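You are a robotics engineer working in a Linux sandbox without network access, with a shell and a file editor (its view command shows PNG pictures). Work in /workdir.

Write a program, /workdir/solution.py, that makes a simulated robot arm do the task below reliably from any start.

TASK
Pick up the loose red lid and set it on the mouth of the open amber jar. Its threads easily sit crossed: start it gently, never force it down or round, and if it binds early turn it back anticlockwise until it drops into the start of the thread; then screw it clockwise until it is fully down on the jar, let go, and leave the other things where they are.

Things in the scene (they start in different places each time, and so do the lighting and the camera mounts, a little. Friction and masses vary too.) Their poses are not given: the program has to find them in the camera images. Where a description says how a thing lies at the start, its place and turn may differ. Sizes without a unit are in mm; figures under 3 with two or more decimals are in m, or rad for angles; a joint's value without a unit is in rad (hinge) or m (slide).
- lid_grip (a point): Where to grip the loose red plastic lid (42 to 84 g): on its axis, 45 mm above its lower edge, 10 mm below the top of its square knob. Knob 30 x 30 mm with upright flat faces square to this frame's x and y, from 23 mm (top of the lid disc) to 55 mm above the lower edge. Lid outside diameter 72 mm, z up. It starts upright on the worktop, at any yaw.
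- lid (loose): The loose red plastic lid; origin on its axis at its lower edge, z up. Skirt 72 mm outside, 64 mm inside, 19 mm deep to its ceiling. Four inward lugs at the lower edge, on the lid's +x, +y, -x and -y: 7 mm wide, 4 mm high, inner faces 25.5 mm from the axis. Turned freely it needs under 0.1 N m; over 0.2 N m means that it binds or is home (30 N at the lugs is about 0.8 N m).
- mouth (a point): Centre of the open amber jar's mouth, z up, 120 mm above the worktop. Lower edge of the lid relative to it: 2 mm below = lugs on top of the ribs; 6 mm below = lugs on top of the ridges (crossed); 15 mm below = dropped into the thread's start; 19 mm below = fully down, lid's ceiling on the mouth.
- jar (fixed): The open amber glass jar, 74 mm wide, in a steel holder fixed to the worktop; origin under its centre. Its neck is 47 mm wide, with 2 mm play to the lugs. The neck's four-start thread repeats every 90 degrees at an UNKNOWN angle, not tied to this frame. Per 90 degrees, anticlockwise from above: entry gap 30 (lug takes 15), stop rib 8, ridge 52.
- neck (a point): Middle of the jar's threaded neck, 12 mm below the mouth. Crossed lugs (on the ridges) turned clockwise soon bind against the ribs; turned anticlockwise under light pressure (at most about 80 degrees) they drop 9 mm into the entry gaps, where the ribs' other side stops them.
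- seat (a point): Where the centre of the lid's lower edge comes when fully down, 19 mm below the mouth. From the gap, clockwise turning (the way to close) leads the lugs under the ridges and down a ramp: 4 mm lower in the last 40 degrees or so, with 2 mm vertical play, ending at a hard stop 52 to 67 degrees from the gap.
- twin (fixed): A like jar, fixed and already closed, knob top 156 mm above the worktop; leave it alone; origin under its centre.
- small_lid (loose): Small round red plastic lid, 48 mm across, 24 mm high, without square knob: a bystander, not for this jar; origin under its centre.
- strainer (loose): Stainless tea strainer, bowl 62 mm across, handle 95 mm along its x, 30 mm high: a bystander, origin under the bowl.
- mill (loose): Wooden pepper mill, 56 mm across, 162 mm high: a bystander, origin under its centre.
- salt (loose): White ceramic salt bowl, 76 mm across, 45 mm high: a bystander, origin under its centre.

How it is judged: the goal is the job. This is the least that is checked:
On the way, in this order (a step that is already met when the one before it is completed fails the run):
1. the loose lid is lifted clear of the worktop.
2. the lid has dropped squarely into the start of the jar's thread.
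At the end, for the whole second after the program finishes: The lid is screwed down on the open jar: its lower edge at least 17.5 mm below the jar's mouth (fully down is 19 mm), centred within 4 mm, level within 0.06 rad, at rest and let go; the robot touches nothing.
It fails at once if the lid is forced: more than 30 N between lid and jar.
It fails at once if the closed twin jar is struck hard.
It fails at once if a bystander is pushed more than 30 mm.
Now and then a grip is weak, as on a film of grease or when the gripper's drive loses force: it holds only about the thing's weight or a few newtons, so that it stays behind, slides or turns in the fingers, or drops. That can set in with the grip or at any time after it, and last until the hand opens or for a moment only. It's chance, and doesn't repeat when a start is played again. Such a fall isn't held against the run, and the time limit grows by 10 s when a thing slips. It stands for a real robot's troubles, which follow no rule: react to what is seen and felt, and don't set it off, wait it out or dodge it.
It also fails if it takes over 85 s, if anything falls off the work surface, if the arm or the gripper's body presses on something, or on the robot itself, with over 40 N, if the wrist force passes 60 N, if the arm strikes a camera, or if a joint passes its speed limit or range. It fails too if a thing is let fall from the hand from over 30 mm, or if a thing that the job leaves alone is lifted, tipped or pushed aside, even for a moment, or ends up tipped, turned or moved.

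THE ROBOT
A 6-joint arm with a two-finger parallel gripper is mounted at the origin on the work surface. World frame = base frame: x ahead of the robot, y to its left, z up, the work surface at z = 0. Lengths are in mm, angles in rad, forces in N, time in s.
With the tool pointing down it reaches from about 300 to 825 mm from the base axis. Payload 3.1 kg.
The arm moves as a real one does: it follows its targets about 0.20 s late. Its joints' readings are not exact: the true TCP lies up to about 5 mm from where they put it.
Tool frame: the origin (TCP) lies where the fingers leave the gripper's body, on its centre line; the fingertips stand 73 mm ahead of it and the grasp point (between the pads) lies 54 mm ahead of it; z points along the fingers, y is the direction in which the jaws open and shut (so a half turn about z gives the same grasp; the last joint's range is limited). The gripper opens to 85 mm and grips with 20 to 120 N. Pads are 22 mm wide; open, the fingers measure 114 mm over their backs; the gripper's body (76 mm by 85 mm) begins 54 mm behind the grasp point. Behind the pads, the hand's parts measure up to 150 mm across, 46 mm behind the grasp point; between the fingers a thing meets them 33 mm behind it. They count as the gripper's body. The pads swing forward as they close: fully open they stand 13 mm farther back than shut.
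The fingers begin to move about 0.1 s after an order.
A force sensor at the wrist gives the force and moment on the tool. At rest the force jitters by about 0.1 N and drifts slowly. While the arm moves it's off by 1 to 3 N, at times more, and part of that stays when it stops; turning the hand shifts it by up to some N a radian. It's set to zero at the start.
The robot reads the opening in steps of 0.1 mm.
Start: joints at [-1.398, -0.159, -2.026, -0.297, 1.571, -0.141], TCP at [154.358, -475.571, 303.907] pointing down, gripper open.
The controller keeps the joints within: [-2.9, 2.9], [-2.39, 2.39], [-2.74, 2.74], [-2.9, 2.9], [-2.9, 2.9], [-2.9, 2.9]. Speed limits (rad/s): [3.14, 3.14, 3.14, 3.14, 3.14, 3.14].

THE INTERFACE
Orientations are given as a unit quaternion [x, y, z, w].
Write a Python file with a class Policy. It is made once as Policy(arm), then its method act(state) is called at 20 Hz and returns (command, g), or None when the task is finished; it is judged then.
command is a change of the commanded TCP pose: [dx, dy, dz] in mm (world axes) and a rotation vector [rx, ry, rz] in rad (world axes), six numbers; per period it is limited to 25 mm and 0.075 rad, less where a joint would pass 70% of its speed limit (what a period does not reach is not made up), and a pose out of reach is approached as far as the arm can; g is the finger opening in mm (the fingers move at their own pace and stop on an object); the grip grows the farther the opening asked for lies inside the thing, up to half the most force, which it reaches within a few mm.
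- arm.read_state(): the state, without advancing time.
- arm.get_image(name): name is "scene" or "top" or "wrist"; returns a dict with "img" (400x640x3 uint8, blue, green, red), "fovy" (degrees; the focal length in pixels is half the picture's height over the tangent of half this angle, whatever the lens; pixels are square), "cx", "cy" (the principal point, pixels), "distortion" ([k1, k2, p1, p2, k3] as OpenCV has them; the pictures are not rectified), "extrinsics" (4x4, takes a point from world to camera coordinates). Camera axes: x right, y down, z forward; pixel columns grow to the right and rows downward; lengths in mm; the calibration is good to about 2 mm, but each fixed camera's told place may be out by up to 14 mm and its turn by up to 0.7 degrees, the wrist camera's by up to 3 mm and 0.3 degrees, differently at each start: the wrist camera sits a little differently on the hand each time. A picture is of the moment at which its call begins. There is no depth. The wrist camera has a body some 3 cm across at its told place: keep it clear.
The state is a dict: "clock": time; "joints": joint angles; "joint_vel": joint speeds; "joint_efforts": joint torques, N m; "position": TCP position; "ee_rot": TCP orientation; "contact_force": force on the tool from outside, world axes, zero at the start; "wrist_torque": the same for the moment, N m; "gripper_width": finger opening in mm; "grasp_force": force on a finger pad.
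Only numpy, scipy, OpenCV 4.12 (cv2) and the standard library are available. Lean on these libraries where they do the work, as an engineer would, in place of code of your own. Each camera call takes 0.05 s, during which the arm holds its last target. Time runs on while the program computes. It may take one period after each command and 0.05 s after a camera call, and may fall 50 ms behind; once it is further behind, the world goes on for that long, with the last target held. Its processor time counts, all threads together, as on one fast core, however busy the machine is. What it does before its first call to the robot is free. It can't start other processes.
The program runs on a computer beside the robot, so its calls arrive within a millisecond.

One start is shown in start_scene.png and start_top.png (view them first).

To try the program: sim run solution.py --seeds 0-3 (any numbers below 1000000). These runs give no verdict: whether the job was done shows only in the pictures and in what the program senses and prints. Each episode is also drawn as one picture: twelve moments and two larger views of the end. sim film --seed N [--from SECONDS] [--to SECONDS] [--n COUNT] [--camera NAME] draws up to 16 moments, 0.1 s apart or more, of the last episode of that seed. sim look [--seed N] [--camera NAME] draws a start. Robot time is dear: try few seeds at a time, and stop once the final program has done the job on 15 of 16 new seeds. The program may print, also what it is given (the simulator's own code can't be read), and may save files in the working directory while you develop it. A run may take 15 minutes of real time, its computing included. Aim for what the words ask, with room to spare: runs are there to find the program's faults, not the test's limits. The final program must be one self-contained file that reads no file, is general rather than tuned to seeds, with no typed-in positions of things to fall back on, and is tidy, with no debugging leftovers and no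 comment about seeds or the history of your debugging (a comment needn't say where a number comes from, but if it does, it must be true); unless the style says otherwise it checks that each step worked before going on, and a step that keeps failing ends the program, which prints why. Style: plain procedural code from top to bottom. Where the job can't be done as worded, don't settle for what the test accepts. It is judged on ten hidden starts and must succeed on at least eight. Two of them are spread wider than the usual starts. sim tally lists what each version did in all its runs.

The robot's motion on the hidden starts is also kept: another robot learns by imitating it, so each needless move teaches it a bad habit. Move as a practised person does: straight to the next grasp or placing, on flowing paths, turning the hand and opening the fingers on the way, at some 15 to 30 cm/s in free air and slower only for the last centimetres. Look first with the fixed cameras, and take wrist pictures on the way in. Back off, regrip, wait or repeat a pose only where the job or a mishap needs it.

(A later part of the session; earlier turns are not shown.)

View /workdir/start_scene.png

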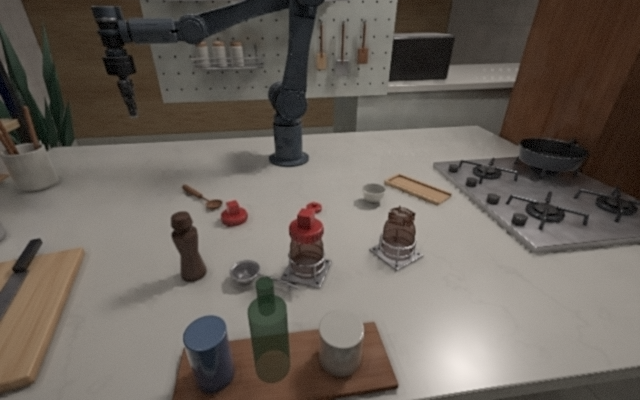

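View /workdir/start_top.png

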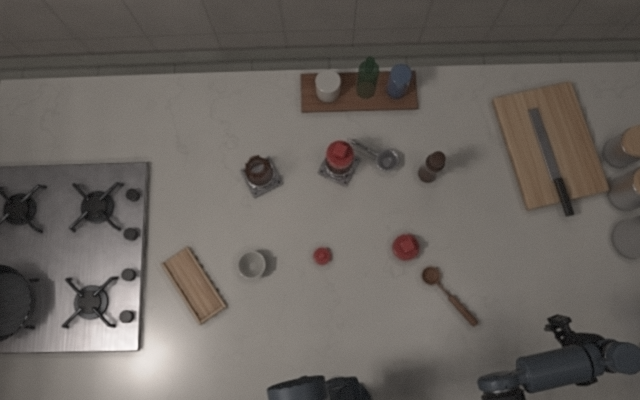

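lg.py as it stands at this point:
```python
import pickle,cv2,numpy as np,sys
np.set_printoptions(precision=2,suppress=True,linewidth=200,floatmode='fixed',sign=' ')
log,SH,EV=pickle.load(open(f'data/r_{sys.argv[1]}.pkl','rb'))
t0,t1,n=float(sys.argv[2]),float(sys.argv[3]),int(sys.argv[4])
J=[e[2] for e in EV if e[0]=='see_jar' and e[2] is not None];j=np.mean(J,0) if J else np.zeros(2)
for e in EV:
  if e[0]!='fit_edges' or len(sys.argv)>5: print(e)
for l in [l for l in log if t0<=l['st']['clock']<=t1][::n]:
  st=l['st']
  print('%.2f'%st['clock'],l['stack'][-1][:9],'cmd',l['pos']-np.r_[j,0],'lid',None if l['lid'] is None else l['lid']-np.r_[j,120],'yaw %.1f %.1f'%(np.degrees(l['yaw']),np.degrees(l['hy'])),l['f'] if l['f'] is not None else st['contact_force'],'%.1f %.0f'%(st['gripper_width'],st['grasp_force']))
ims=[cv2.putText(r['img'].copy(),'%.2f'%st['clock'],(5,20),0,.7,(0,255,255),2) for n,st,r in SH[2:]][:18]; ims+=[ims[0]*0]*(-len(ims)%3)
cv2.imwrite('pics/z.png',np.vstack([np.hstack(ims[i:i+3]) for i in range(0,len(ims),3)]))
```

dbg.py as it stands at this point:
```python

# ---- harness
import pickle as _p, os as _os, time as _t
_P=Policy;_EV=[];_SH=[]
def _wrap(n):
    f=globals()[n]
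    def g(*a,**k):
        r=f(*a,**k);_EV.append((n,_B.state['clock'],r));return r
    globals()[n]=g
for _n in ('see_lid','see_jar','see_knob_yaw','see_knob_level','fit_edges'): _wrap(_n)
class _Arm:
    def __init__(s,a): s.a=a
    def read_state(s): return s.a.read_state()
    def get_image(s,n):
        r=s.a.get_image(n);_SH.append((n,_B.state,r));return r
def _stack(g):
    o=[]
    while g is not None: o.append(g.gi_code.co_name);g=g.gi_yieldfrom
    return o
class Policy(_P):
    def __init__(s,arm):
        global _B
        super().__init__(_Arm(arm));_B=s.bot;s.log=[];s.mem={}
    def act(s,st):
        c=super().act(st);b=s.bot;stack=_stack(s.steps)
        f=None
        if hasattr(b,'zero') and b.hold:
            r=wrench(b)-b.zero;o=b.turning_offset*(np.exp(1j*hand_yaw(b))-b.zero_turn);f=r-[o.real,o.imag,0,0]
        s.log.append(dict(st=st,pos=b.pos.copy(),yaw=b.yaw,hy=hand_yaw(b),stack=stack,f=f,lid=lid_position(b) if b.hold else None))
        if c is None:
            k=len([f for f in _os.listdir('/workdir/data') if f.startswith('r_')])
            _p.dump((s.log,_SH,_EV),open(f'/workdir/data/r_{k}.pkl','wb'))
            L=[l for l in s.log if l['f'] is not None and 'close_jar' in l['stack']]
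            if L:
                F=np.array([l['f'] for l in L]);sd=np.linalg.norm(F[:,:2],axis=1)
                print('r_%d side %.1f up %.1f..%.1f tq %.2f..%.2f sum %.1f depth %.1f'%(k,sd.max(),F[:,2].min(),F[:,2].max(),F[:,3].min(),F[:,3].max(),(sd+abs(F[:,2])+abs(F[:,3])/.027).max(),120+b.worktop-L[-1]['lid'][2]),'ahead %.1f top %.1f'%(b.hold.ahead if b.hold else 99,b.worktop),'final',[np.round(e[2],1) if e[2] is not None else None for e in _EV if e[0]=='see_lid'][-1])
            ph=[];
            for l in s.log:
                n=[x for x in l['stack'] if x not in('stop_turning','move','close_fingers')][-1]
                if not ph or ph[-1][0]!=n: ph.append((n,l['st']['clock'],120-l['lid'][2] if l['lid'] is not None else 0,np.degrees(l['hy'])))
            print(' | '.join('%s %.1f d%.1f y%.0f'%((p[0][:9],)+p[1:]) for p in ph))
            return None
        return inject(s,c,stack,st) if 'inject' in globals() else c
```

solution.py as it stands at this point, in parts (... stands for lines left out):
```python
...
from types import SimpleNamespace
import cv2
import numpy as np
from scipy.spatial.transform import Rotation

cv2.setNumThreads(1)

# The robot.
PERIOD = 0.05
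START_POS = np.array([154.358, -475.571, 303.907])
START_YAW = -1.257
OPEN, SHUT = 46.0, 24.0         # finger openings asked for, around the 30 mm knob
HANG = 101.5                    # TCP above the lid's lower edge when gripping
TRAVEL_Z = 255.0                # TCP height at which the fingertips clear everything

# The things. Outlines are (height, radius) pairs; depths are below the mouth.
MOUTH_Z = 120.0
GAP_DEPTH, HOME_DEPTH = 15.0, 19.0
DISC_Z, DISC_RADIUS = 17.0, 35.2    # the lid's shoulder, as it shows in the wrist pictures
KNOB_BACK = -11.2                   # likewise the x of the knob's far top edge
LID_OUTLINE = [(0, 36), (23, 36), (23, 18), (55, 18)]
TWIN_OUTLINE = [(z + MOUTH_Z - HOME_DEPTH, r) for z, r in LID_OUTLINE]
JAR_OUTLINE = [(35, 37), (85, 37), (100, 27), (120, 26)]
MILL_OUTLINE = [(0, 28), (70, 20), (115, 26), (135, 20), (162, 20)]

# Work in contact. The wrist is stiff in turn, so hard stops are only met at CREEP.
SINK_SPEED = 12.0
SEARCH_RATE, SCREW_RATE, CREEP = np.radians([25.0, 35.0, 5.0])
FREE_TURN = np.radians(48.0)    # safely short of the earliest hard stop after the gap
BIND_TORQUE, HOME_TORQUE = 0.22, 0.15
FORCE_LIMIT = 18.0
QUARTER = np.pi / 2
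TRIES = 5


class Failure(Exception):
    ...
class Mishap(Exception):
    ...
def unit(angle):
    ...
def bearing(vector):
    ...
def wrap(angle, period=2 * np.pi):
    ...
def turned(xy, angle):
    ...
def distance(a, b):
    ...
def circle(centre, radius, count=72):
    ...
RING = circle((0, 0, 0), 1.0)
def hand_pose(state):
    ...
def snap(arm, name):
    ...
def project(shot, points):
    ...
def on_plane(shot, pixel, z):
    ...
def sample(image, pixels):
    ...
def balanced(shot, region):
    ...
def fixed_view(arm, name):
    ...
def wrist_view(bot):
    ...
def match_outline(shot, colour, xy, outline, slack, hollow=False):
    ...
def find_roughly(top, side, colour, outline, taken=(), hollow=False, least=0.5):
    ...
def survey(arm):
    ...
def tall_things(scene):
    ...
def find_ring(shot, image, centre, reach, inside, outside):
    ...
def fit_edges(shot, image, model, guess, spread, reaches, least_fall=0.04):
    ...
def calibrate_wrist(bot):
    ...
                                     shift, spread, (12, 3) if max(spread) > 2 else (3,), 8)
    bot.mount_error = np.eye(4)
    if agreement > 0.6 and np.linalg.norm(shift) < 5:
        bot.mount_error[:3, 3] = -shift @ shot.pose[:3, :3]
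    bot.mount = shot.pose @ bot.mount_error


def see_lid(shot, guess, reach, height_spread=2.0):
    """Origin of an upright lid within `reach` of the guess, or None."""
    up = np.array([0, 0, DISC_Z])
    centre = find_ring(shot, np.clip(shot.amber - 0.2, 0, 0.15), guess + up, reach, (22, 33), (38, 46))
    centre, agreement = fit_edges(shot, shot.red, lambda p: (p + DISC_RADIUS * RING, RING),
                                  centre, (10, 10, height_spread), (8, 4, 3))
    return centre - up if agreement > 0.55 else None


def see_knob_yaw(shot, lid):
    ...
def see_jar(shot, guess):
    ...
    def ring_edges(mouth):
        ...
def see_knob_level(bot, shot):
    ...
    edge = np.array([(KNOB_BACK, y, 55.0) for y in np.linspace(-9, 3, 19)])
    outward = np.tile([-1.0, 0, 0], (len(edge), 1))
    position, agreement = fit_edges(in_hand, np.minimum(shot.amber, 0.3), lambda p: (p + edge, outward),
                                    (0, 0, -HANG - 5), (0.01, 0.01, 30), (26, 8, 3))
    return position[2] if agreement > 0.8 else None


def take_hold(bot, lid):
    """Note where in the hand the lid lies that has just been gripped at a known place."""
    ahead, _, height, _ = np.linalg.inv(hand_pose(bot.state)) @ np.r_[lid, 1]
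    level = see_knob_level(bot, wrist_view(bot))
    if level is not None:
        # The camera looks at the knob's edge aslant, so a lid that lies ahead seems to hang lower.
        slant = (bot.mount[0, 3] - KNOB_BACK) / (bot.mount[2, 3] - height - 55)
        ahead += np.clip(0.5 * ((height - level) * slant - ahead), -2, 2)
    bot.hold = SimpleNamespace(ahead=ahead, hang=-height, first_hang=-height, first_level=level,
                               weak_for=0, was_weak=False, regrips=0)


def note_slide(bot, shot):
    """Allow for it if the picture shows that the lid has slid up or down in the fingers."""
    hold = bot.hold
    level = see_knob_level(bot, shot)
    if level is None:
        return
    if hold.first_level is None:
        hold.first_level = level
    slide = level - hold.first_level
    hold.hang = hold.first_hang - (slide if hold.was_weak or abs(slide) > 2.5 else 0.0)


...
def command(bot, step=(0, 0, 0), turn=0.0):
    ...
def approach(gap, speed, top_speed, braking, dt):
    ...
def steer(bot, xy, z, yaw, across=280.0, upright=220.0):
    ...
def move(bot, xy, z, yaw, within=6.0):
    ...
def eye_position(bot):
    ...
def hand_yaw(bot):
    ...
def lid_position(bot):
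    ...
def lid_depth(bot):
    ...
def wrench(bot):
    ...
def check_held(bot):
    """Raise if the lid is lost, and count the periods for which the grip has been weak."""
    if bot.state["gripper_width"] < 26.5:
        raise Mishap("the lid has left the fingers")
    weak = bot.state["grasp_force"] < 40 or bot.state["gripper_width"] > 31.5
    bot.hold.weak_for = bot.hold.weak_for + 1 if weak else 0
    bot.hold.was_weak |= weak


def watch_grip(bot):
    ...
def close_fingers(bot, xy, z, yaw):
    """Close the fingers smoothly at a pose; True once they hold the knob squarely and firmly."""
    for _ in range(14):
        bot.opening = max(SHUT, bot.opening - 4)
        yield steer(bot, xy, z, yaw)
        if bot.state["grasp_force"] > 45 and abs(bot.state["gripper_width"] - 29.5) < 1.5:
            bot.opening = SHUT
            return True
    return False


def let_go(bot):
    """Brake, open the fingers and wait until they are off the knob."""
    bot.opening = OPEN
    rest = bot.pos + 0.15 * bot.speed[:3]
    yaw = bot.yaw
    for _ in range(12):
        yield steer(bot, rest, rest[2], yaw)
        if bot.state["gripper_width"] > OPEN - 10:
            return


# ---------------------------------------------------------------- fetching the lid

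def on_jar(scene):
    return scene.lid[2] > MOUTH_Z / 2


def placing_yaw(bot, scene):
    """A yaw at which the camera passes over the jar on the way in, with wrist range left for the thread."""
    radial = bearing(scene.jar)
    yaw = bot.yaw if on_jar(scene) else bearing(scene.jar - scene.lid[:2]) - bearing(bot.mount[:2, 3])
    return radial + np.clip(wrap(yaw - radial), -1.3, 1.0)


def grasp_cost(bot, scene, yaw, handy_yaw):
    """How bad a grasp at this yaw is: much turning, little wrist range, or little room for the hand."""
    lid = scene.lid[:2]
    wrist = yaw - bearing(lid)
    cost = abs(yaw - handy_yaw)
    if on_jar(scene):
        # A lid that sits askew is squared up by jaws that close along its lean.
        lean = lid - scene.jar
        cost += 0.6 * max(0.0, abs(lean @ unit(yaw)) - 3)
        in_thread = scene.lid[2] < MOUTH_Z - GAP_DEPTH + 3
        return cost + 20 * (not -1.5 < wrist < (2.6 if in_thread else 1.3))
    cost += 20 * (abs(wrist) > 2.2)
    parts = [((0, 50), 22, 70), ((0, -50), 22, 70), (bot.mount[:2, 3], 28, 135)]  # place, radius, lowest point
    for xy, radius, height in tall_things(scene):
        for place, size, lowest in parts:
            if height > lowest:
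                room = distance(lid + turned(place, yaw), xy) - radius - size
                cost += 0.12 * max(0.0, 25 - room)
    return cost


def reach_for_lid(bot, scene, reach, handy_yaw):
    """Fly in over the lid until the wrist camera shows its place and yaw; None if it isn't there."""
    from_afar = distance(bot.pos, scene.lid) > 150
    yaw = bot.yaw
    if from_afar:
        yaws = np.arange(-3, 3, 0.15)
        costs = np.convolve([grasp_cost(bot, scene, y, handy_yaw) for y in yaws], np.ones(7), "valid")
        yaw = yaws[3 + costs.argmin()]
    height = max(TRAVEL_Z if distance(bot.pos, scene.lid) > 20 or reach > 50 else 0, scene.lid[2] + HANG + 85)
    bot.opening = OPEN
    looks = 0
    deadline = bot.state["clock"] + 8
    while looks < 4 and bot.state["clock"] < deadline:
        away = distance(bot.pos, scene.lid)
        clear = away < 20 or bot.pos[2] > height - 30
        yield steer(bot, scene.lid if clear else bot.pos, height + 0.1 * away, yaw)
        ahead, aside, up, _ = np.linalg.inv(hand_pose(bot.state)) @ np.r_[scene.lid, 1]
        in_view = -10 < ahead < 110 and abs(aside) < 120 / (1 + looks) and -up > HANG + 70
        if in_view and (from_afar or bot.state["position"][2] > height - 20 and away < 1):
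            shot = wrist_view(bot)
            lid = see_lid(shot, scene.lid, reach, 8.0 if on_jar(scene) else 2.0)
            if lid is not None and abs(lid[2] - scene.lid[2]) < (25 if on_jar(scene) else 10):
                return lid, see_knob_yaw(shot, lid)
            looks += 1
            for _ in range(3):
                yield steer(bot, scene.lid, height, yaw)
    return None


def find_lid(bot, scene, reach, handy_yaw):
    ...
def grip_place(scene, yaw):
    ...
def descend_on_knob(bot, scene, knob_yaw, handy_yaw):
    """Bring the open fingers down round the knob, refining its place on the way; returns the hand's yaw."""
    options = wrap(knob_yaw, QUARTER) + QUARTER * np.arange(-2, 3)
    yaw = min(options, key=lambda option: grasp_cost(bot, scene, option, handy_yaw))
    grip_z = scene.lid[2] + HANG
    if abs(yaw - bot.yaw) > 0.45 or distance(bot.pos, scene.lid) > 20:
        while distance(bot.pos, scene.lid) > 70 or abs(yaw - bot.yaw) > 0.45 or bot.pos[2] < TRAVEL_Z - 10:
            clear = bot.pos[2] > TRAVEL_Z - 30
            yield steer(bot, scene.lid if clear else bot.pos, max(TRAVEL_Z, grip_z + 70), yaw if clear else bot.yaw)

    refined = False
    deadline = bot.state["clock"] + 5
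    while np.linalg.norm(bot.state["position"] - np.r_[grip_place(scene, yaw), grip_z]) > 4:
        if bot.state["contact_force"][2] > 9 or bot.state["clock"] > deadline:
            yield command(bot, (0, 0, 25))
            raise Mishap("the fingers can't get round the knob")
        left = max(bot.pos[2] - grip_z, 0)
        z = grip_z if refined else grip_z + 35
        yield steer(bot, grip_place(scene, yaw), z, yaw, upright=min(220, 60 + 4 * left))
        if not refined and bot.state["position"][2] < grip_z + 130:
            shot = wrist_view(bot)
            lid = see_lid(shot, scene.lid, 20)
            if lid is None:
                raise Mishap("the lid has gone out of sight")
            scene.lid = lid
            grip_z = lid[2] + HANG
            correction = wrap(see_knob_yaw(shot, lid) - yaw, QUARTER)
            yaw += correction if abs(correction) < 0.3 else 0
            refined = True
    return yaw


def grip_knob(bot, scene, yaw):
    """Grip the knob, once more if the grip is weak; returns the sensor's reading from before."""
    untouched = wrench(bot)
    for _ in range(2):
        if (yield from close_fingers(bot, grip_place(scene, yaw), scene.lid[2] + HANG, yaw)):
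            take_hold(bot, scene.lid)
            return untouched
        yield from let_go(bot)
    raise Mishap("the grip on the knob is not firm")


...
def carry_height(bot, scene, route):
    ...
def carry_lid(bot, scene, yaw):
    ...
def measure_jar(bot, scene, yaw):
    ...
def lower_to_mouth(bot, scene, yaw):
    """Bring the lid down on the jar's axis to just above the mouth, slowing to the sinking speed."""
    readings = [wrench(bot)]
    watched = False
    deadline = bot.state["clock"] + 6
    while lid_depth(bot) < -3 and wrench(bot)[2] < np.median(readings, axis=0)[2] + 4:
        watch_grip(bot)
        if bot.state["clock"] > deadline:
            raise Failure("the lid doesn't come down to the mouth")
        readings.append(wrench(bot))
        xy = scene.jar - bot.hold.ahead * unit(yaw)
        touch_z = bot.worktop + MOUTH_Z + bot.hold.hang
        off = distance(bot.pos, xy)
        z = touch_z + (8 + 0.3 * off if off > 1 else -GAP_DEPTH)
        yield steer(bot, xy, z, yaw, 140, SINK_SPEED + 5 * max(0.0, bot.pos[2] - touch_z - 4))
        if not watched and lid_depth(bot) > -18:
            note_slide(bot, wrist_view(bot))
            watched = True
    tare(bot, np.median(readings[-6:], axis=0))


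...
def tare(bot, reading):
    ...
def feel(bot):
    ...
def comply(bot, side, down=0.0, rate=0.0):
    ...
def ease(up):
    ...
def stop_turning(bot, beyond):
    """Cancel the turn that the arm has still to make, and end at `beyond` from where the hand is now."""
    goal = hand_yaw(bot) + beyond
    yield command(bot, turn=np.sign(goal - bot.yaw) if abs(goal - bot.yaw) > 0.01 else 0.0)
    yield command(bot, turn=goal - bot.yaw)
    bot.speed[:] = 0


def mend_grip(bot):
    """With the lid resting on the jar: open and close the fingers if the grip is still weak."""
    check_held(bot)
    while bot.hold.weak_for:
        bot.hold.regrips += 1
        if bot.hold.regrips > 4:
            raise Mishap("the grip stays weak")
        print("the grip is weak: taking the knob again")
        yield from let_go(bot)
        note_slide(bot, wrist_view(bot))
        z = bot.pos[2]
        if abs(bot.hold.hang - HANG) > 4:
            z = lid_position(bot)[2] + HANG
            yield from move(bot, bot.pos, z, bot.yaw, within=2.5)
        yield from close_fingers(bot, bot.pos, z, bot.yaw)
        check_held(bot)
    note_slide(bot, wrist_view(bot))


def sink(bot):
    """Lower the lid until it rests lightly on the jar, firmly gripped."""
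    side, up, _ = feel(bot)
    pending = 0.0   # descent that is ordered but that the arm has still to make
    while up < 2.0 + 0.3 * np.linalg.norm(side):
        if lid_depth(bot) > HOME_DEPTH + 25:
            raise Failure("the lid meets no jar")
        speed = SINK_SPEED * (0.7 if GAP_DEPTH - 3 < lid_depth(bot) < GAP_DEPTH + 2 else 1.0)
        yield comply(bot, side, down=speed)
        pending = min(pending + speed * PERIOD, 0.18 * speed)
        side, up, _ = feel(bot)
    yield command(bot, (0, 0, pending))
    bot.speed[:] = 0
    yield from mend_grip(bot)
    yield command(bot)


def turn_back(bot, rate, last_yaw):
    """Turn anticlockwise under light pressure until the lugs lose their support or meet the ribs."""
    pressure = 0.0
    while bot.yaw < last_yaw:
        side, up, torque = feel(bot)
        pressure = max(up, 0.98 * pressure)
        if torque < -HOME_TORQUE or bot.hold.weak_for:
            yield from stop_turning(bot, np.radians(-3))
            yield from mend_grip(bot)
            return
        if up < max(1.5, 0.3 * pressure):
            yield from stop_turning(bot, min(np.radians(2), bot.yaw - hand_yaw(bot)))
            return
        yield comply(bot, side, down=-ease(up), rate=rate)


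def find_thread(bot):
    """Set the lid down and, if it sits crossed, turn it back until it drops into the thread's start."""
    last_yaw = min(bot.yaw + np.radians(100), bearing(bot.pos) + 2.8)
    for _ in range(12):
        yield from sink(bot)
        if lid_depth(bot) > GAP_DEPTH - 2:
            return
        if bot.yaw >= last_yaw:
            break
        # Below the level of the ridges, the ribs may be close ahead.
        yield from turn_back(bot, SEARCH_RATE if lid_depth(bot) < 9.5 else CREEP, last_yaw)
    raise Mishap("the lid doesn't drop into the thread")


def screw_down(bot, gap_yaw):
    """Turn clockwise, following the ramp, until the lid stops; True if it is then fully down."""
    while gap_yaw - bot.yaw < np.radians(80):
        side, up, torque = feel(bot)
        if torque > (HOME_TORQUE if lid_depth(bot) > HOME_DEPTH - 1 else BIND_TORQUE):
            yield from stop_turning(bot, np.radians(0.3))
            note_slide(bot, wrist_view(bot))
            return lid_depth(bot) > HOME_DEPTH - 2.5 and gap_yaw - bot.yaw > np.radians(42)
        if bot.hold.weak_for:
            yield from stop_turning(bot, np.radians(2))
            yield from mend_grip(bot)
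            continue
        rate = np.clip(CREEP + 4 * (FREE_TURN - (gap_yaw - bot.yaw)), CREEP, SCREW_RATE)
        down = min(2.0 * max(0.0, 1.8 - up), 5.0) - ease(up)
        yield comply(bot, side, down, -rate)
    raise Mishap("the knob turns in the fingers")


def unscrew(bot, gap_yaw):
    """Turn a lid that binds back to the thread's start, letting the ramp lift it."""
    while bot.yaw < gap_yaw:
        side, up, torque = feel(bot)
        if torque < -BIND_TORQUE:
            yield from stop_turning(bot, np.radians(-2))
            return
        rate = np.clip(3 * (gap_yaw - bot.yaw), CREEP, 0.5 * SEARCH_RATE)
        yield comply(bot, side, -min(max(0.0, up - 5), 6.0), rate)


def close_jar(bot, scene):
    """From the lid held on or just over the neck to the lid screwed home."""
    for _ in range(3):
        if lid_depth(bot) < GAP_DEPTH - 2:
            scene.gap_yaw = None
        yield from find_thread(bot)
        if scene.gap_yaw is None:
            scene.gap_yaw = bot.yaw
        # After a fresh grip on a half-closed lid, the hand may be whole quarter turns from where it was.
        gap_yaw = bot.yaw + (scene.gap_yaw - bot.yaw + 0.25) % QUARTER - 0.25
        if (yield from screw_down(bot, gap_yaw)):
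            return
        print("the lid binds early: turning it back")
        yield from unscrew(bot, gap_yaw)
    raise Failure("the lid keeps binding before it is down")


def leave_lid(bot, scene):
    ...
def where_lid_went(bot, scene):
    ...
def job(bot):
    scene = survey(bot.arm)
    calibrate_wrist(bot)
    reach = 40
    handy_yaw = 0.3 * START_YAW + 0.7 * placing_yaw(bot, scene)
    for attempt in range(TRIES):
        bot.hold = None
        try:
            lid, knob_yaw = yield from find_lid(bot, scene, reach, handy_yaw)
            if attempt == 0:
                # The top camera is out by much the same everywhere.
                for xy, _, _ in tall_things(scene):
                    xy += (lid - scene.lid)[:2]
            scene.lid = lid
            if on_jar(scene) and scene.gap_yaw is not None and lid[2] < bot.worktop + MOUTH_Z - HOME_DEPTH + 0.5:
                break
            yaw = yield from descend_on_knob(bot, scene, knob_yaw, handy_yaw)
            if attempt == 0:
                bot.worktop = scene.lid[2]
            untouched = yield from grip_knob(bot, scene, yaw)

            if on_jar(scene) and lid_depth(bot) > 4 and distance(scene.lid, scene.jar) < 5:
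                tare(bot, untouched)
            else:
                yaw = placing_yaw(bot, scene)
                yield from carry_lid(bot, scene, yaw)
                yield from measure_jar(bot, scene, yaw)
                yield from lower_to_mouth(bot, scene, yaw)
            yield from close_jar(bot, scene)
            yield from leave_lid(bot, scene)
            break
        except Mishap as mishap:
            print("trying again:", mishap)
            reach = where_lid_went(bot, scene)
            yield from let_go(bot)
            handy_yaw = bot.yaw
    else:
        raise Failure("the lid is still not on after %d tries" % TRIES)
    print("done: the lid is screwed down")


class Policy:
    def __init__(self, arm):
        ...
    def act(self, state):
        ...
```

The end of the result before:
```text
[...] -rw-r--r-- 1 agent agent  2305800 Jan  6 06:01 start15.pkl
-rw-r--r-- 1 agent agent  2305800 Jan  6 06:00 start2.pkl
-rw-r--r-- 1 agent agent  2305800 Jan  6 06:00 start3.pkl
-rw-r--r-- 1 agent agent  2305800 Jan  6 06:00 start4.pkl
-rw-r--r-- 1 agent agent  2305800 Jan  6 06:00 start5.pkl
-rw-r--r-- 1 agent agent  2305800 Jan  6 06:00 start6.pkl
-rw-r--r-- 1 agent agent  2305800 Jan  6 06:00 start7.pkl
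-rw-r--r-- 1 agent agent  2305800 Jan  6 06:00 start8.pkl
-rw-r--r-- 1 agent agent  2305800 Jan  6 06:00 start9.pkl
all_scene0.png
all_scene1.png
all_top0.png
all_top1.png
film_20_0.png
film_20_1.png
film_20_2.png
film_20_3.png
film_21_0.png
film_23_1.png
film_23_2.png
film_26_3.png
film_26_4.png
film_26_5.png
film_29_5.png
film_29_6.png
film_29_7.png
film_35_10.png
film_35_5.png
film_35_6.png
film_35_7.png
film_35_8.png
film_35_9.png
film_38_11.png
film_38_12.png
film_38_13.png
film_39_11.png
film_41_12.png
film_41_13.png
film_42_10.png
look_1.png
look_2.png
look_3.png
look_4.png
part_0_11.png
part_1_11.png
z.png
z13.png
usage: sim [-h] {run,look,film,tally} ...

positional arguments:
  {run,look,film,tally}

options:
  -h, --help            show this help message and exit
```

```bash
cd /workdir && cp solution.py old1.py && cat > ed.py <<'EOF'
s=open('solution.py').read()
def rep(a,b,n=1):
    global s
    assert s.count(a)==n,(s.count(a),a)
    s=s.replace(a,b)
def between(a,b,new):
    global s
    i=s.index(a);j=s.index(b,i);s=s[:i]+new+s[j:]
rep("OPEN, SHUT = 46.0, 24.0         # finger openings asked for, around the 30 mm knob",
    "WIDE, OPEN, SHUT = 66, 46, 24   # finger openings asked for, around the 30 mm knob")
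rep("GAP_DEPTH, HOME_DEPTH = 15.0, 19.0","RIDGE_DEPTH, GAP_DEPTH, HOME_DEPTH = 6.0, 15.0, 19.0")
rep("BIND_TORQUE, HOME","GAP_TURN = np.radians(24.0)     # safely more than the lugs can turn within the gaps\nBIND_TORQUE, HOME")
rep("def see_lid(shot, guess, reach, height_spread=2.0):","def see_lid(shot, guess, reach, height_spread):")
rep("8.0 if on_jar(scene) else 2.0)","8.0 if on_jar(scene) else 1.0)")
rep("see_lid(shot, scene.lid, 20)","see_lid(shot, scene.lid, 20, 0.4)")
rep('''def take_hold(bot, lid):
    """Note where in the hand the lid lies that has just been gripped at a known place."""
''','''def take_hold(bot, lid, sure):
    """Note where in the hand the lid lies that has just been gripped at a known place.

    The hold is `sure` while the lid is known to hang level and by how much, so
    that the hand's height tells on which part of the thread it rests.
    """
''')
rep("weak_for=0, was_weak=False, regrips=0)","sure=sure, weak_for=0, regrips=0)")
rep('''    hold.hang = hold.first_hang - (slide if hold.was_weak or abs(slide) > 2.5 else 0.0)
''','''    hold.sure &= abs(slide) < 2.5
    if not hold.sure:
        hold.hang = hold.first_hang - slide
''')
rep("    bot.hold.was_weak |= weak\n","    bot.hold.sure &= not weak\n")
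rep("    for _ in range(14):\n        bot.opening = max","    for _ in range(int(bot.opening - SHUT) // 4 + 9):\n        bot.opening = max")
rep('''def placing_yaw(''','''def in_thread(scene):
    return on_jar(scene) and scene.lid[2] < MOUTH_Z - (RIDGE_DEPTH + GAP_DEPTH) / 2


def screwed_by(scene, yaw):
    """How far past the thread's start the lid is turned if a face of its knob is square to this yaw."""
    return wrap(scene.gap_yaw - yaw - 0.45, QUARTER) + 0.45


def placing_yaw(''')
rep('''        in_thread = scene.lid[2] < MOUTH_Z - GAP_DEPTH + 3
        return cost + 20 * (not -1.5 < wrist < (2.6 if in_thread else 1.3))''','''        return cost + 20 * (not -1.5 < wrist < (2.2 if in_thread(scene) else 1.1))''')
rep('''    bot.opening = OPEN
    looks = 0''','''    bot.opening = WIDE if on_jar(scene) else OPEN
    looks = 0''')
rep('''            yield command(bot, (0, 0, 25))
''','''            yield command(bot, (0, 0, 25))
            bot.speed[:] = 0
''')
rep('''def grip_knob(bot, scene, yaw):
    """Grip the knob, once more if the grip is weak; returns the sensor's reading from before."""
    untouched = wrench(bot)
''','''def grip_knob(bot, scene, yaw, sure):
    """Grip the knob, once more if the grip is weak; returns the sensor's reading from before."""
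    untouched = wrench(bot)
    if on_jar(scene):
        # The closing jaws square the knob up: let that turn the lid away from the nearest hard stop.
        in_gap = in_thread(scene) and (scene.gap_yaw is None or screwed_by(scene, yaw) < FREE_TURN / 2)
        yaw += np.radians(-4 if in_gap else 4)
''')
rep("take_hold(bot, scene.lid)","take_hold(bot, scene.lid, sure)")
rep('''        z = touch_z + (8 + 0.3 * off if off > 1 else -GAP_DEPTH)
        yield steer(bot, xy, z, yaw, 140, SINK_SPEED + 5 * max(0.0, bot.pos[2] - touch_z - 4))
''','''        slow_z = touch_z + (4 if bot.hold.sure else 18)
        z = slow_z + 4 + 0.3 * off if off > 1 else touch_z - GAP_DEPTH
        yield steer(bot, xy, z, yaw, 140, SINK_SPEED + 5 * max(0.0, bot.pos[2] - slow_z))
''')
between("def mend_grip(","def sink(",'''def retake_knob(bot):
    """Let the lid settle level on the jar, and close the fingers on its knob again."""
    while bot.hold.regrips < 4:
        bot.hold.regrips += 1
        bot.hold.sure = False
        yield from let_go(bot)
        note_slide(bot, wrist_view(bot))
        z = bot.pos[2]
        if abs(bot.hold.hang - HANG) > 4:
            z = lid_position(bot)[2] + HANG
            yield from move(bot, bot.pos, z, bot.yaw, within=2.5)
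        firm = yield from close_fingers(bot, bot.pos, z, bot.yaw)
        check_held(bot)
        if firm:
            note_slide(bot, wrist_view(bot))
            return
    raise Mishap("taking the knob again doesn't help")


''')
rep('"""Lower the lid until it rests lightly on the jar, firmly gripped."""','"""Lower the lid until it rests lightly on the jar."""')
between("    yield from mend_grip(bot)\n    yield command(bot)","def unscrew(",'''    yield command(bot)


def turn_back(bot, last_yaw):
    """Turn anticlockwise under light pressure until the lugs lose their support; True if they are stopped."""
    # Unless the lid is known to sit crossed it may be in the gaps, with the ribs close ahead.
    creep_to = bot.yaw + (0.0 if bot.hold.sure else GAP_TURN)
    pressure = 0.0
    while bot.yaw < last_yaw:
        side, up, torque = feel(bot)
        pressure = max(up, 0.98 * pressure)
        if torque < -HOME_TORQUE or bot.hold.weak_for:
            yield from stop_turning(bot, np.radians(-3))
            return torque < -HOME_TORQUE
        if up < max(1.5, 0.3 * pressure):
            yield from stop_turning(bot, min(np.radians(2), bot.yaw - hand_yaw(bot)))
            break
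        yield comply(bot, side, down=-ease(up), rate=CREEP if bot.yaw < creep_to else SEARCH_RATE)
    return False


def find_thread(bot):
    """Set the lid down and turn it back until it is in the thread's start; returns the yaw of that start.

    With a sure hold the depth shows when it has dropped in. Otherwise it is
    turned on until the ribs stop it, which they only do in the gaps.
    """
    last_yaw = min(bot.yaw + np.radians(110), bearing(bot.pos) + 2.8)
    stopped = False
    for _ in range(12):
        yield from sink(bot)
        depth = lid_depth(bot)
        crossed = depth < RIDGE_DEPTH + 3
        bot.hold.sure &= crossed or abs(depth - GAP_DEPTH) < 2.5
        if not crossed and (bot.hold.sure or stopped):
            bot.hold.hang += GAP_DEPTH - depth
            bot.hold.sure = True
            return bot.yaw - (np.radians(9) if stopped else 0.0)
        if bot.yaw >= last_yaw:
            break
        stopped = yield from turn_back(bot, last_yaw)
        if stopped or bot.hold.weak_for:
            print("the lid is at the ribs:" if stopped else "the grip is weak:", "taking the knob again")
            yield from retake_knob(bot)
    raise Mishap("the lid doesn't drop into the thread")


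def screw_down(bot, gap_yaw):
    """Turn clockwise, following the ramp, until the lid stops; True if it is then fully down."""
    while gap_yaw - bot.yaw < np.radians(80):
        side, up, torque = feel(bot)
        down_ramp = bot.hold.sure and lid_depth(bot) > HOME_DEPTH - 1.3
        if torque > (HOME_TORQUE if down_ramp else BIND_TORQUE):
            yield from stop_turning(bot, np.radians(0.3))
            return (down_ramp or not bot.hold.sure) and gap_yaw - bot.yaw > np.radians(45)
        if bot.hold.weak_for:
            # Let go on the ramp, the lid may run on by itself, so it has to be looked at before a new grip.
            yield from stop_turning(bot, np.radians(2))
            raise Mishap("the grip is weak")
        rate = np.clip(CREEP + 4 * (FREE_TURN - (gap_yaw - bot.yaw)), CREEP, SCREW_RATE)
        down = min(2.0 * max(0.0, 1.8 - up), 5.0) - ease(up)
        yield comply(bot, side, down, -rate)
    raise Mishap("the knob turns in the fingers")


''')
between("        if lid_depth(bot) < GAP_DEPTH - 2:\n            scene.gap_yaw","    raise Failure(\"the lid keeps",'''        if scene.gap_yaw is None:
            scene.gap_yaw = yield from find_thread(bot)
        gap_yaw = bot.yaw + screwed_by(scene, bot.yaw)
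        if (yield from screw_down(bot, gap_yaw)):
            return
        print("the lid binds early: turning it back")
        yield from unscrew(bot, gap_yaw)
        scene.gap_yaw, bot.hold.sure = None, False
''')
between("            if attempt == 0:\n                # The top","            if on_jar(scene) and lid_depth",'''            if attempt == 0:
                first_place = lid
                # The top camera is out by much the same everywhere.
                for xy, _, _ in tall_things(scene):
                    xy += (lid - scene.lid)[:2]
            scene.lid = lid
            if not in_thread(scene):
                scene.gap_yaw = None
            yaw = yield from descend_on_knob(bot, scene, knob_yaw, handy_yaw)
            flat_on_worktop = distance(scene.lid, first_place) < 25
            if flat_on_worktop:
                bot.worktop = scene.lid[2]
            untouched = yield from grip_knob(bot, scene, yaw, flat_on_worktop)

''')
open('solution.py','w').write(s)
EOF
python3 ed.py && python3 -c "import solution"
sed -i "s|r=s.a.get_image(n);_SH.append((n,_B.state,r));return r|r=s.a.get_image(n);_SH.append((n,_B.state,r));del _SH[40:];return r|" dbg.py
cat > chk.py <<'EOF'
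import pickle,glob,numpy as np
for k in range(6,19):
    try: log,SH,EV=pickle.load(open(f'data/r_{k}.pkl','rb'))
    except Exception as e: continue
    L=[l for l in log if 'screw_down' in l['stack']]
    if not L: continue
    print(k,'gap->home %.2f'%(L[0]['lid'][2]-L[-1]['lid'][2]),'prev3 %.2f'%(L[0]['lid'][2]-L[-4]['lid'][2]),'turn %.0f'%np.degrees(L[0]['hy']-L[-1]['hy']),[round(e[2][2],1) for e in EV if e[0]=='see_lid' and e[2] is not None], 'free tq %.2f'%max(l['f'][3] for l in L[:-8]+L[:1]), 'back tq %.2f'%min([l['f'][3] for l in log if 'turn_back' in l['stack']]+[0]))
EOF
python3 chk.py
```

```text
6 gap->home 4.07 prev3 4.07 turn 56 [np.float64(0.5), np.float64(-0.3), np.float64(101.6)] free tq 0.02 back tq -0.02
7 gap->home 4.02 prev3 4.00 turn 58 [np.float64(-0.2), np.float64(0.1), np.float64(101.0)] free tq 0.03 back tq -0.06
8 gap->home 4.05 prev3 4.01 turn 58 [np.float64(-0.4), np.float64(-0.0), np.float64(101.8)] free tq 0.03 back tq -0.10
9 gap->home 4.01 prev3 4.00 turn 58 [np.float64(0.7), np.float64(-0.5), np.float64(100.8)] free tq 0.09 back tq -0.03
10 gap->home 4.00 prev3 3.98 turn 54 [np.float64(1.2), np.float64(0.3), np.float64(101.2)] free tq 0.06 back tq 0.00
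11 gap->home 4.01 prev3 3.99 turn 56 [np.float64(1.0), np.float64(0.2), np.float64(100.6)] free tq 0.01 back tq -0.10
12 gap->home 4.01 prev3 4.00 turn 57 [np.float64(0.7), np.float64(1.3), np.float64(102.4)] free tq 0.05 back tq -0.03
13 gap->home 0.53 prev3 0.36 turn 17 [np.float64(-0.6), np.float64(0.4), np.float64(2.4), np.float64(3.1)] free tq 0.55 back tq -0.05
14 gap->home 3.91 prev3 3.89 turn 63 [np.float64(-0.5), np.float64(-3.3), np.float64(-0.0), np.float64(0.4), np.float64(-0.8), np.float64(-1.3), np.float64(100.8)] free tq 0.06 back tq -0.07
16 gap->home 4.08 prev3 4.08 turn 57 [np.float64(-0.6), np.float64(0.4), np.float64(100.3)] free tq 0.07 back tq -0.07
17 gap->home 3.85 prev3 3.86 turn 59 [np.float64(0.7), np.float64(1.3), np.float64(115.2), np.float64(115.4), np.float64(115.8), np.float64(112.5), np.float64(111.6), np.float64(107.5), np.float64(107.3), np.float64(101.4)] free tq 0.03 back tq 0.00
18 gap->home 4.03 prev3 4.06 turn 56 [np.float64(1.0), np.float64(0.7), np.float64(100.2)] free tq 0.02 back tq -0.08
```

```bash
cd /workdir && python3 - <<'EOF'
s=open('solution.py').read()
a='''        if torque < -HOME_TORQUE or bot.hold.weak_for:
            yield from stop_turning(bot, np.radians(-3))
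            return torque < -HOME_TORQUE
        if up < max(1.5, 0.3 * pressure):
'''
b='''        if torque < -BIND_TORQUE:
            yield from stop_turning(bot, np.radians(-3))
            return True
        if up < max(1.5, 0.3 * pressure) or bot.hold.weak_for:
'''
assert a in s
open('solution.py','w').write(s.replace(a,b))
EOF
cat > mk.sh <<'EOF'
mk(){ (cat solution.py dbg.py injA.py; echo "TRIG=lambda stack,d,b: $2"; echo "G=$3;DUR=$4") > t$1.py; }
mk A "'carry_lid' in stack and b.state['position'][2]>225 and np.linalg.norm(b.speed[:2])>150" 31.5 0.3
mk B "'screw_down' in stack and lid_depth(b)>15.9" 29.9 9
mk C "'lower_to_mouth' in stack and d<10" 31.5 0.3
mk D "'turn_back' in stack and hand_yaw(b)<b.yaw-.08" 29.9 9
cat solution.py dbg.py > t.py
EOF
bash mk.sh; sim run tB.py --seeds 11; sim run tD.py --seeds 10
```

```text
seed 11: ran (16.45 s)
  peaks (forces smoothed over 0.04 s; joint_speed as a share of its limit): {'wrist_N': 7.11, 'joint_speed': 0.34}
  printed:
    inject at 10.4 [535. 313. 205.]
    trying again: the grip is weak
    done: the lid is screwed down
    r_19 side 3.5 up -0.5..6.9 tq -0.03..0.37 sum 23.3 depth 18.2 ahead 1.4 top -0.6 final [533.7 310.9 100.5]
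    reach_for 0.0 d0.0 y-72 | descend_o 1.4 d0.0 y6 | grip_knob 2.8 d0.0 y8 | carry_lid 3.1 d120.6 y8 | measure_j 4.9 d-60.4 y52 | lower_to_ 5.3 d-40.6 y53 | sink 6.2 d-2.4 y53 | turn_back 7.2 d7.6 y53 | sink 8.3 d8.9 y76 | screw_dow 9.3 d15.6 y76 | let_go 10.7 d17.9 y38 | reach_for 10.8 d0.0 y41 | descend_o 11.6 d0.0 y43 | grip_knob 12.6 d0.0 y20 | screw_dow 13.2 d18.8 y24 | let_go 14.2 d18.8 y21 | leave_lid 14.3 d20.6 y21 | job 15.1 d-39.2 y21
seed 11 drawn, picture: /workdir/pics/film_43_11.png
1 run
seed 10: ran (29.35 s)
  peaks (forces smoothed over 0.04 s; joint_speed as a share of its limit): {'wrist_N': 8.73, 'joint_speed': 0.31}
  printed:
    inject at 7.55 [661. 269. 220.]
    the grip is weak: taking the knob again
    the lid is at the ribs: taking the knob again
    trying again: the grip is weak
    done: the lid is screwed down
    r_20 side 4.5 up -1.2..9.5 tq -0.32..0.27 sum 20.0 depth 19.6 ahead 0.4 top 0.6 final [657.3 269.2 100.3]
    reach_for 0.0 d0.0 y-72 | descend_o 1.1 d0.0 y-15 | grip_knob 2.6 d0.0 y36 | carry_lid 3.0 d119.4 y36 | measure_j 5.4 d-61.2 y49 | lower_to_ 5.8 d-27.8 y49 | sink 6.8 d-3.4 y49 | turn_back 7.4 d2.5 y49 | let_go 7.8 d2.8 y54 | retake_kn 8.0 d3.7 y54 | sink 8.4 d4.3 y54 | turn_back 8.6 d4.3 y54 | sink 9.8 d5.1 y59 | turn_back 10.5 d8.3 y60 | sink 16.9 d11.1 y116 | turn_back 18.1 d17.2 y116 | let_go 20.1 d17.2 y125 | retake_kn 20.4 d16.3 y122 | sink 20.8 d17.6 y122 | screw_dow 20.9 d14.4 y122 | let_go 21.1 d14.8 y122 | reach_for 21.3 d0.0 y123 | descend_o 22.1 d0.0 y124 | grip_knob 23.1 d0.0 y122 | screw_dow 23.6 d15.2 y118 | let_go 27.1 d19.0 y58 | leave_lid 27.2 d22.4 y59 | job 28.0 d-40.3 y59
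seed 10 drawn, picture: /workdir/pics/film_44_10.png
1 run
```

```bash
cd /workdir && python3 lg.py 20 19.8 21.3 1 | grep -v see_; python3 lg.py 19 13.0 14.4 2 | grep -v see_
```

```text
19.80 turn_back cmd [ -0.65   0.27 204.27] lid [  0.64   0.14 -17.18] yaw 125.4 123.7 [ 0.46  0.08  6.04 -0.17] 28.9 63
19.85 turn_back cmd [ -0.65   0.27 204.27] lid [  0.68   0.02 -17.18] yaw 125.6 123.9 [ 0.43  0.03  6.46 -0.17] 28.9 63
19.90 turn_back cmd [ -0.65   0.27 204.27] lid [  0.73  -0.11 -17.17] yaw 125.9 124.2 [ 0.03 -0.20  6.28 -0.17] 28.9 63
19.95 turn_back cmd [ -0.65   0.27 204.27] lid [  0.77  -0.26 -17.19] yaw 126.1 124.4 [-0.34 -0.50  6.50 -0.18] 28.9 63
20.00 turn_back cmd [ -0.66   0.27 204.27] lid [  0.80  -0.37 -17.19] yaw 126.4 124.7 [-0.84 -0.80  6.66 -0.20] 28.9 63
20.05 stop_turn cmd [ -0.66   0.27 204.27] lid [  0.85  -0.49 -17.20] yaw 122.1 124.9 [-1.26 -0.67  6.69 -0.23] 28.9 63
20.10 stop_turn cmd [ -0.66   0.27 204.27] lid [  0.85  -0.52 -17.20] yaw 121.9 125.1 [-1.41 -0.40  6.69 -0.32] 28.9 63
20.15 let_go cmd [ -0.66   0.27 204.27] lid [  0.85  -0.51 -17.20] yaw 121.9 125.1 [-1.40 -0.29  6.66 -0.22] 28.9 63
20.20 let_go cmd [ -0.66   0.27 204.27] lid [  0.88  -0.52 -17.19] yaw 121.9 124.3 [-0.02 -0.34  6.41 -0.05] 28.9 63
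20.25 let_go cmd [ -0.66   0.27 204.27] lid [  0.87  -0.51 -17.19] yaw 121.9 123.5 [-0.15 -0.05  6.37 -0.04] 28.9 63
20.30 let_go cmd [ -0.66   0.27 204.27] lid [  0.05  -0.71 -18.58] yaw 121.9 122.9 [ 0.34  0.56 -0.01 -0.07] 34.8 0
20.35 close_fin cmd [ -0.66   0.27 204.27] lid [ -0.73  -0.97 -16.32] yaw 121.9 122.5 [ 0.16 -0.00 -0.53 -0.08] 42.1 0
20.45 close_fin cmd [ -0.66   0.27 204.27] lid [ -0.49  -1.18 -15.92] yaw 121.9 122.0 [ 0.02 -0.13  0.88 -0.08] 46.0 0
20.50 close_fin cmd [ -0.66   0.27 204.27] lid [ -0.63  -1.35 -16.30] yaw 121.9 121.9 [ 0.21  0.04  0.17 -0.07] 46.0 0
20.55 close_fin cmd [ -0.66   0.27 204.27] lid [ -0.46  -1.37 -15.95] yaw 121.9 121.9 [ 0.05 -0.03  0.89 -0.09] 42.2 0
20.60 close_fin cmd [ -0.66   0.27 204.27] lid [ -0.48  -1.40 -16.01] yaw 121.9 121.8 [-0.12  0.08  0.56 -0.07] 38.2 0
20.65 close_fin cmd [ -0.66   0.27 204.27] lid [ -0.54  -1.52 -16.23] yaw 121.9 121.8 [-0.10 -0.08  0.06 -0.08] 34.3 0
20.70 close_fin cmd [ -0.66   0.27 204.27] lid [ -0.42  -1.50 -15.92] yaw 121.9 121.8 [-0.06 -0.06  0.53 -0.08] 30.3 0
20.75 sink cmd [ -0.66   0.27 203.67] lid [ -0.30  -1.46 -17.56] yaw 121.9 121.8 [ 0.07 -0.10  0.37 -0.08] 29.0 62
20.85 sink cmd [ -0.66   0.27 204.27] lid [ -0.27  -1.50 -17.60] yaw 121.9 121.8 [-0.03 -0.13  2.71 -0.08] 29.0 62
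20.90 sink cmd [ -0.66   0.27 204.27] lid [ -0.27  -1.50 -17.62] yaw 121.9 121.8 [-0.14 -0.11  3.09 -0.07] 29.0 62
20.95 screw_dow cmd [ -0.64   0.28 204.27] lid [ -0.27  -1.49 -14.43] yaw 120.1 121.8 [-0.15 -0.02  3.03 -0.08] 29.0 62
21.00 stop_turn cmd [ -0.64   0.28 204.27] lid [ -0.31  -1.57 -14.58] yaw 124.4 121.8 [ 0.25  0.18  2.12 -0.08] 29.8 18
21.05 stop_turn cmd [ -0.64   0.28 204.27] lid [ -0.41  -1.64 -14.78] yaw 123.8 121.6 [ 0.32  0.17  0.80 -0.08] 29.9 4
21.10 let_go cmd [ -0.64   0.28 204.27] lid [ -0.49  -1.48 -14.80] yaw 123.8 121.5 [-0.05 -0.12  0.49 -0.07] 29.9 3
21.15 let_go cmd [ -0.64   0.28 204.27] lid [ -0.63  -1.16 -14.82] yaw 123.8 122.1 [ 0.08  0.27  0.25 -0.09] 29.9 3
21.20 let_go cmd [ -0.64   0.28 204.27] lid [ -0.69  -0.92 -14.78] yaw 123.8 122.6 [ 0.26 -0.27  0.35 -0.11] 29.9 3
21.25 let_go cmd [ -0.64   0.28 204.27] lid [ -0.78  -0.76 -14.83] yaw 123.8 122.9 [-0.15 -0.17  0.44 -0.08] 35.9 0
21.30 reach_for cmd [  0.01  -0.00 206.77] lid None yaw 123.8 123.2 [ 3.74 -0.43 -0.03] 43.2 0
13.00 close_fin cmd [ -1.30  -1.30 202.73] lid None yaw 24.0 23.3 [ 1.84  1.54  0.27] 42.2 0
13.10 close_fin cmd [ -1.30  -1.30 202.73] lid None yaw 24.0 23.7 [ 2.01  1.63  0.39] 34.3 0
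13.20 screw_dow cmd [ -1.31  -1.29 202.73] lid [  0.26  -0.50 -18.77] yaw 23.8 23.9 [-0.64 -0.07  4.23 -0.00] 29.2 58
13.35 screw_dow cmd [ -1.31  -1.28 202.73] lid [  0.25  -0.50 -18.75] yaw 23.2 23.9 [-0.08  0.43  2.00  0.01] 29.2 58
13.45 screw_dow cmd [ -1.32  -1.27 202.73] lid [  0.26  -0.49 -18.74] yaw 22.8 23.9 [-0.03  0.46  2.06  0.00] 29.2 58
13.55 screw_dow cmd [ -1.32  -1.26 202.73] lid [  0.26  -0.51 -18.76] yaw 22.2 23.5 [-0.18  0.23  2.20  0.02] 29.2 58
13.65 screw_dow cmd [ -1.32  -1.25 202.73] lid [  0.26  -0.53 -18.77] yaw 21.8 23.0 [-0.02  0.22  2.01  0.01] 29.2 58
13.75 screw_dow cmd [ -1.33  -1.23 202.73] lid [  0.26  -0.54 -18.76] yaw 21.2 22.5 [-0.56  0.06  2.26  0.02] 29.2 58
13.85 screw_dow cmd [ -1.34  -1.22 202.73] lid [  0.20  -0.49 -18.75] yaw 20.7 22.0 [-1.64 -0.14  2.90  0.06] 29.2 58
13.95 screw_dow cmd [ -1.37  -1.22 202.73] lid [  0.16  -0.50 -18.76] yaw 20.2 21.6 [-2.00 -0.53  4.18  0.11] 29.2 57
14.05 stop_turn cmd [ -1.41  -1.22 202.73] lid [  0.10  -0.54 -18.77] yaw 24.3 21.1 [-3.29 -1.11  5.95  0.28] 29.2 57
14.15 let_go cmd [ -1.41  -1.22 202.73] lid [  0.09  -0.56 -18.77] yaw 21.4 20.9 [-3.24 -1.30  6.07  0.30] 29.2 57
14.25 let_go cmd [ -1.41  -1.22 202.73] lid [  0.10  -0.56 -18.78] yaw 21.4 21.4 [-2.82 -0.93  6.02  0.11] 29.2 58
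14.35 move cmd [ -1.41  -1.22 205.23] lid [ -0.68  -1.04 -20.55] yaw 21.4 21.4 [-0.14  0.47 -0.61  0.01] 42.5 0
```

```bash
cd /workdir && sed -i 's/crossed = depth < RIDGE_DEPTH + 3$/crossed = depth < RIDGE_DEPTH + 3.5/' solution.py && bash mk.sh && sim run tA.py --seeds 12; sim run tC.py --seeds 13
```

```text
seed 12: ran (33.1 s)
  peaks (forces smoothed over 0.04 s; joint_speed as a share of its limit): {'wrist_N': 10.78, 'joint_speed': 0.37}
  printed:
    inject at 4.65 [ 547. -132.  229.]
    trying again: the lid has left the fingers
    the lid is at the ribs: taking the knob again
    done: the lid is screwed down
    r_21 side 8.8 up -0.5..11.6 tq -0.25..0.19 sum 21.7 depth 18.9 ahead -0.6 top -0.2 final [613.7  -9.1 100.3]
    reach_for 0.0 d0.0 y-72 | descend_o 1.9 d0.0 y8 | grip_knob 3.4 d0.0 y50 | carry_lid 3.7 d120.2 y50 | measure_j 4.7 d-12.2 y42 | lower_to_ 5.2 d-23.8 y40 | let_go 5.2 d-24.3 y41 | reach_for 5.5 d0.0 y40 | descend_o 6.0 d0.0 y40 | grip_knob 7.2 d0.0 y56 | carry_lid 7.6 d119.6 y56 | measure_j 8.8 d-20.6 y42 | lower_to_ 9.1 d-22.8 y28 | sink 11.1 d-2.6 y22 | turn_back 11.6 d2.1 y22 | sink 17.3 d4.9 y62 | turn_back 18.2 d6.2 y62 | sink 24.4 d7.5 y113 | turn_back 25.5 d15.4 y113 | let_go 26.9 d15.6 y119 | retake_kn 27.1 d15.9 y117 | sink 27.6 d14.9 y116 | screw_dow 27.8 d15.2 y116 | let_go 30.8 d19.1 y54 | leave_lid 31.0 d19.3 y55 | job 31.8 d-43.0 y55
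seed 12 drawn, picture: /workdir/pics/film_45_12.png
1 run
seed 13: ran (30.6 s)
  peaks (forces smoothed over 0.04 s; joint_speed as a share of its limit): {'wrist_N': 13.11, 'joint_speed': 0.25}
  printed:
    inject at 5.1 [530. -64. 235.]
    the lid is at the ribs: taking the knob again
    trying again: the grip is weak
    done: the lid is screwed down
    r_22 side 6.1 up -1.3..13.2 tq -0.38..0.28 sum 21.7 depth 17.2 ahead 0.3 top 0.4 final [529.4 -61.3 102.4]
    reach_for 0.0 d0.0 y-72 | descend_o 1.8 d0.0 y32 | grip_knob 3.0 d0.0 y62 | carry_lid 3.4 d119.6 y62 | measure_j 4.2 d6.9 y60 | lower_to_ 4.7 d-18.0 y51 | sink 5.5 d6.2 y51 | turn_back 5.8 d7.2 y51 | sink 10.2 d9.0 y72 | turn_back 11.2 d10.9 y72 | sink 17.4 d13.0 y126 | turn_back 18.7 d19.8 y126 | let_go 20.8 d19.7 y135 | retake_kn 20.9 d16.6 y133 | sink 21.6 d16.6 y132 | screw_dow 21.9 d14.6 y132 | let_go 24.9 d19.6 y71 | reach_for 25.1 d0.0 y72 | descend_o 25.9 d0.0 y73 | grip_knob 26.9 d0.0 y74 | screw_dow 27.4 d16.9 y78 | let_go 28.3 d16.8 y74 | leave_lid 28.5 d19.4 y74 | job 29.2 d-39.9 y74
seed 13 drawn, picture: /workdir/pics/film_46_13.png
1 run
```

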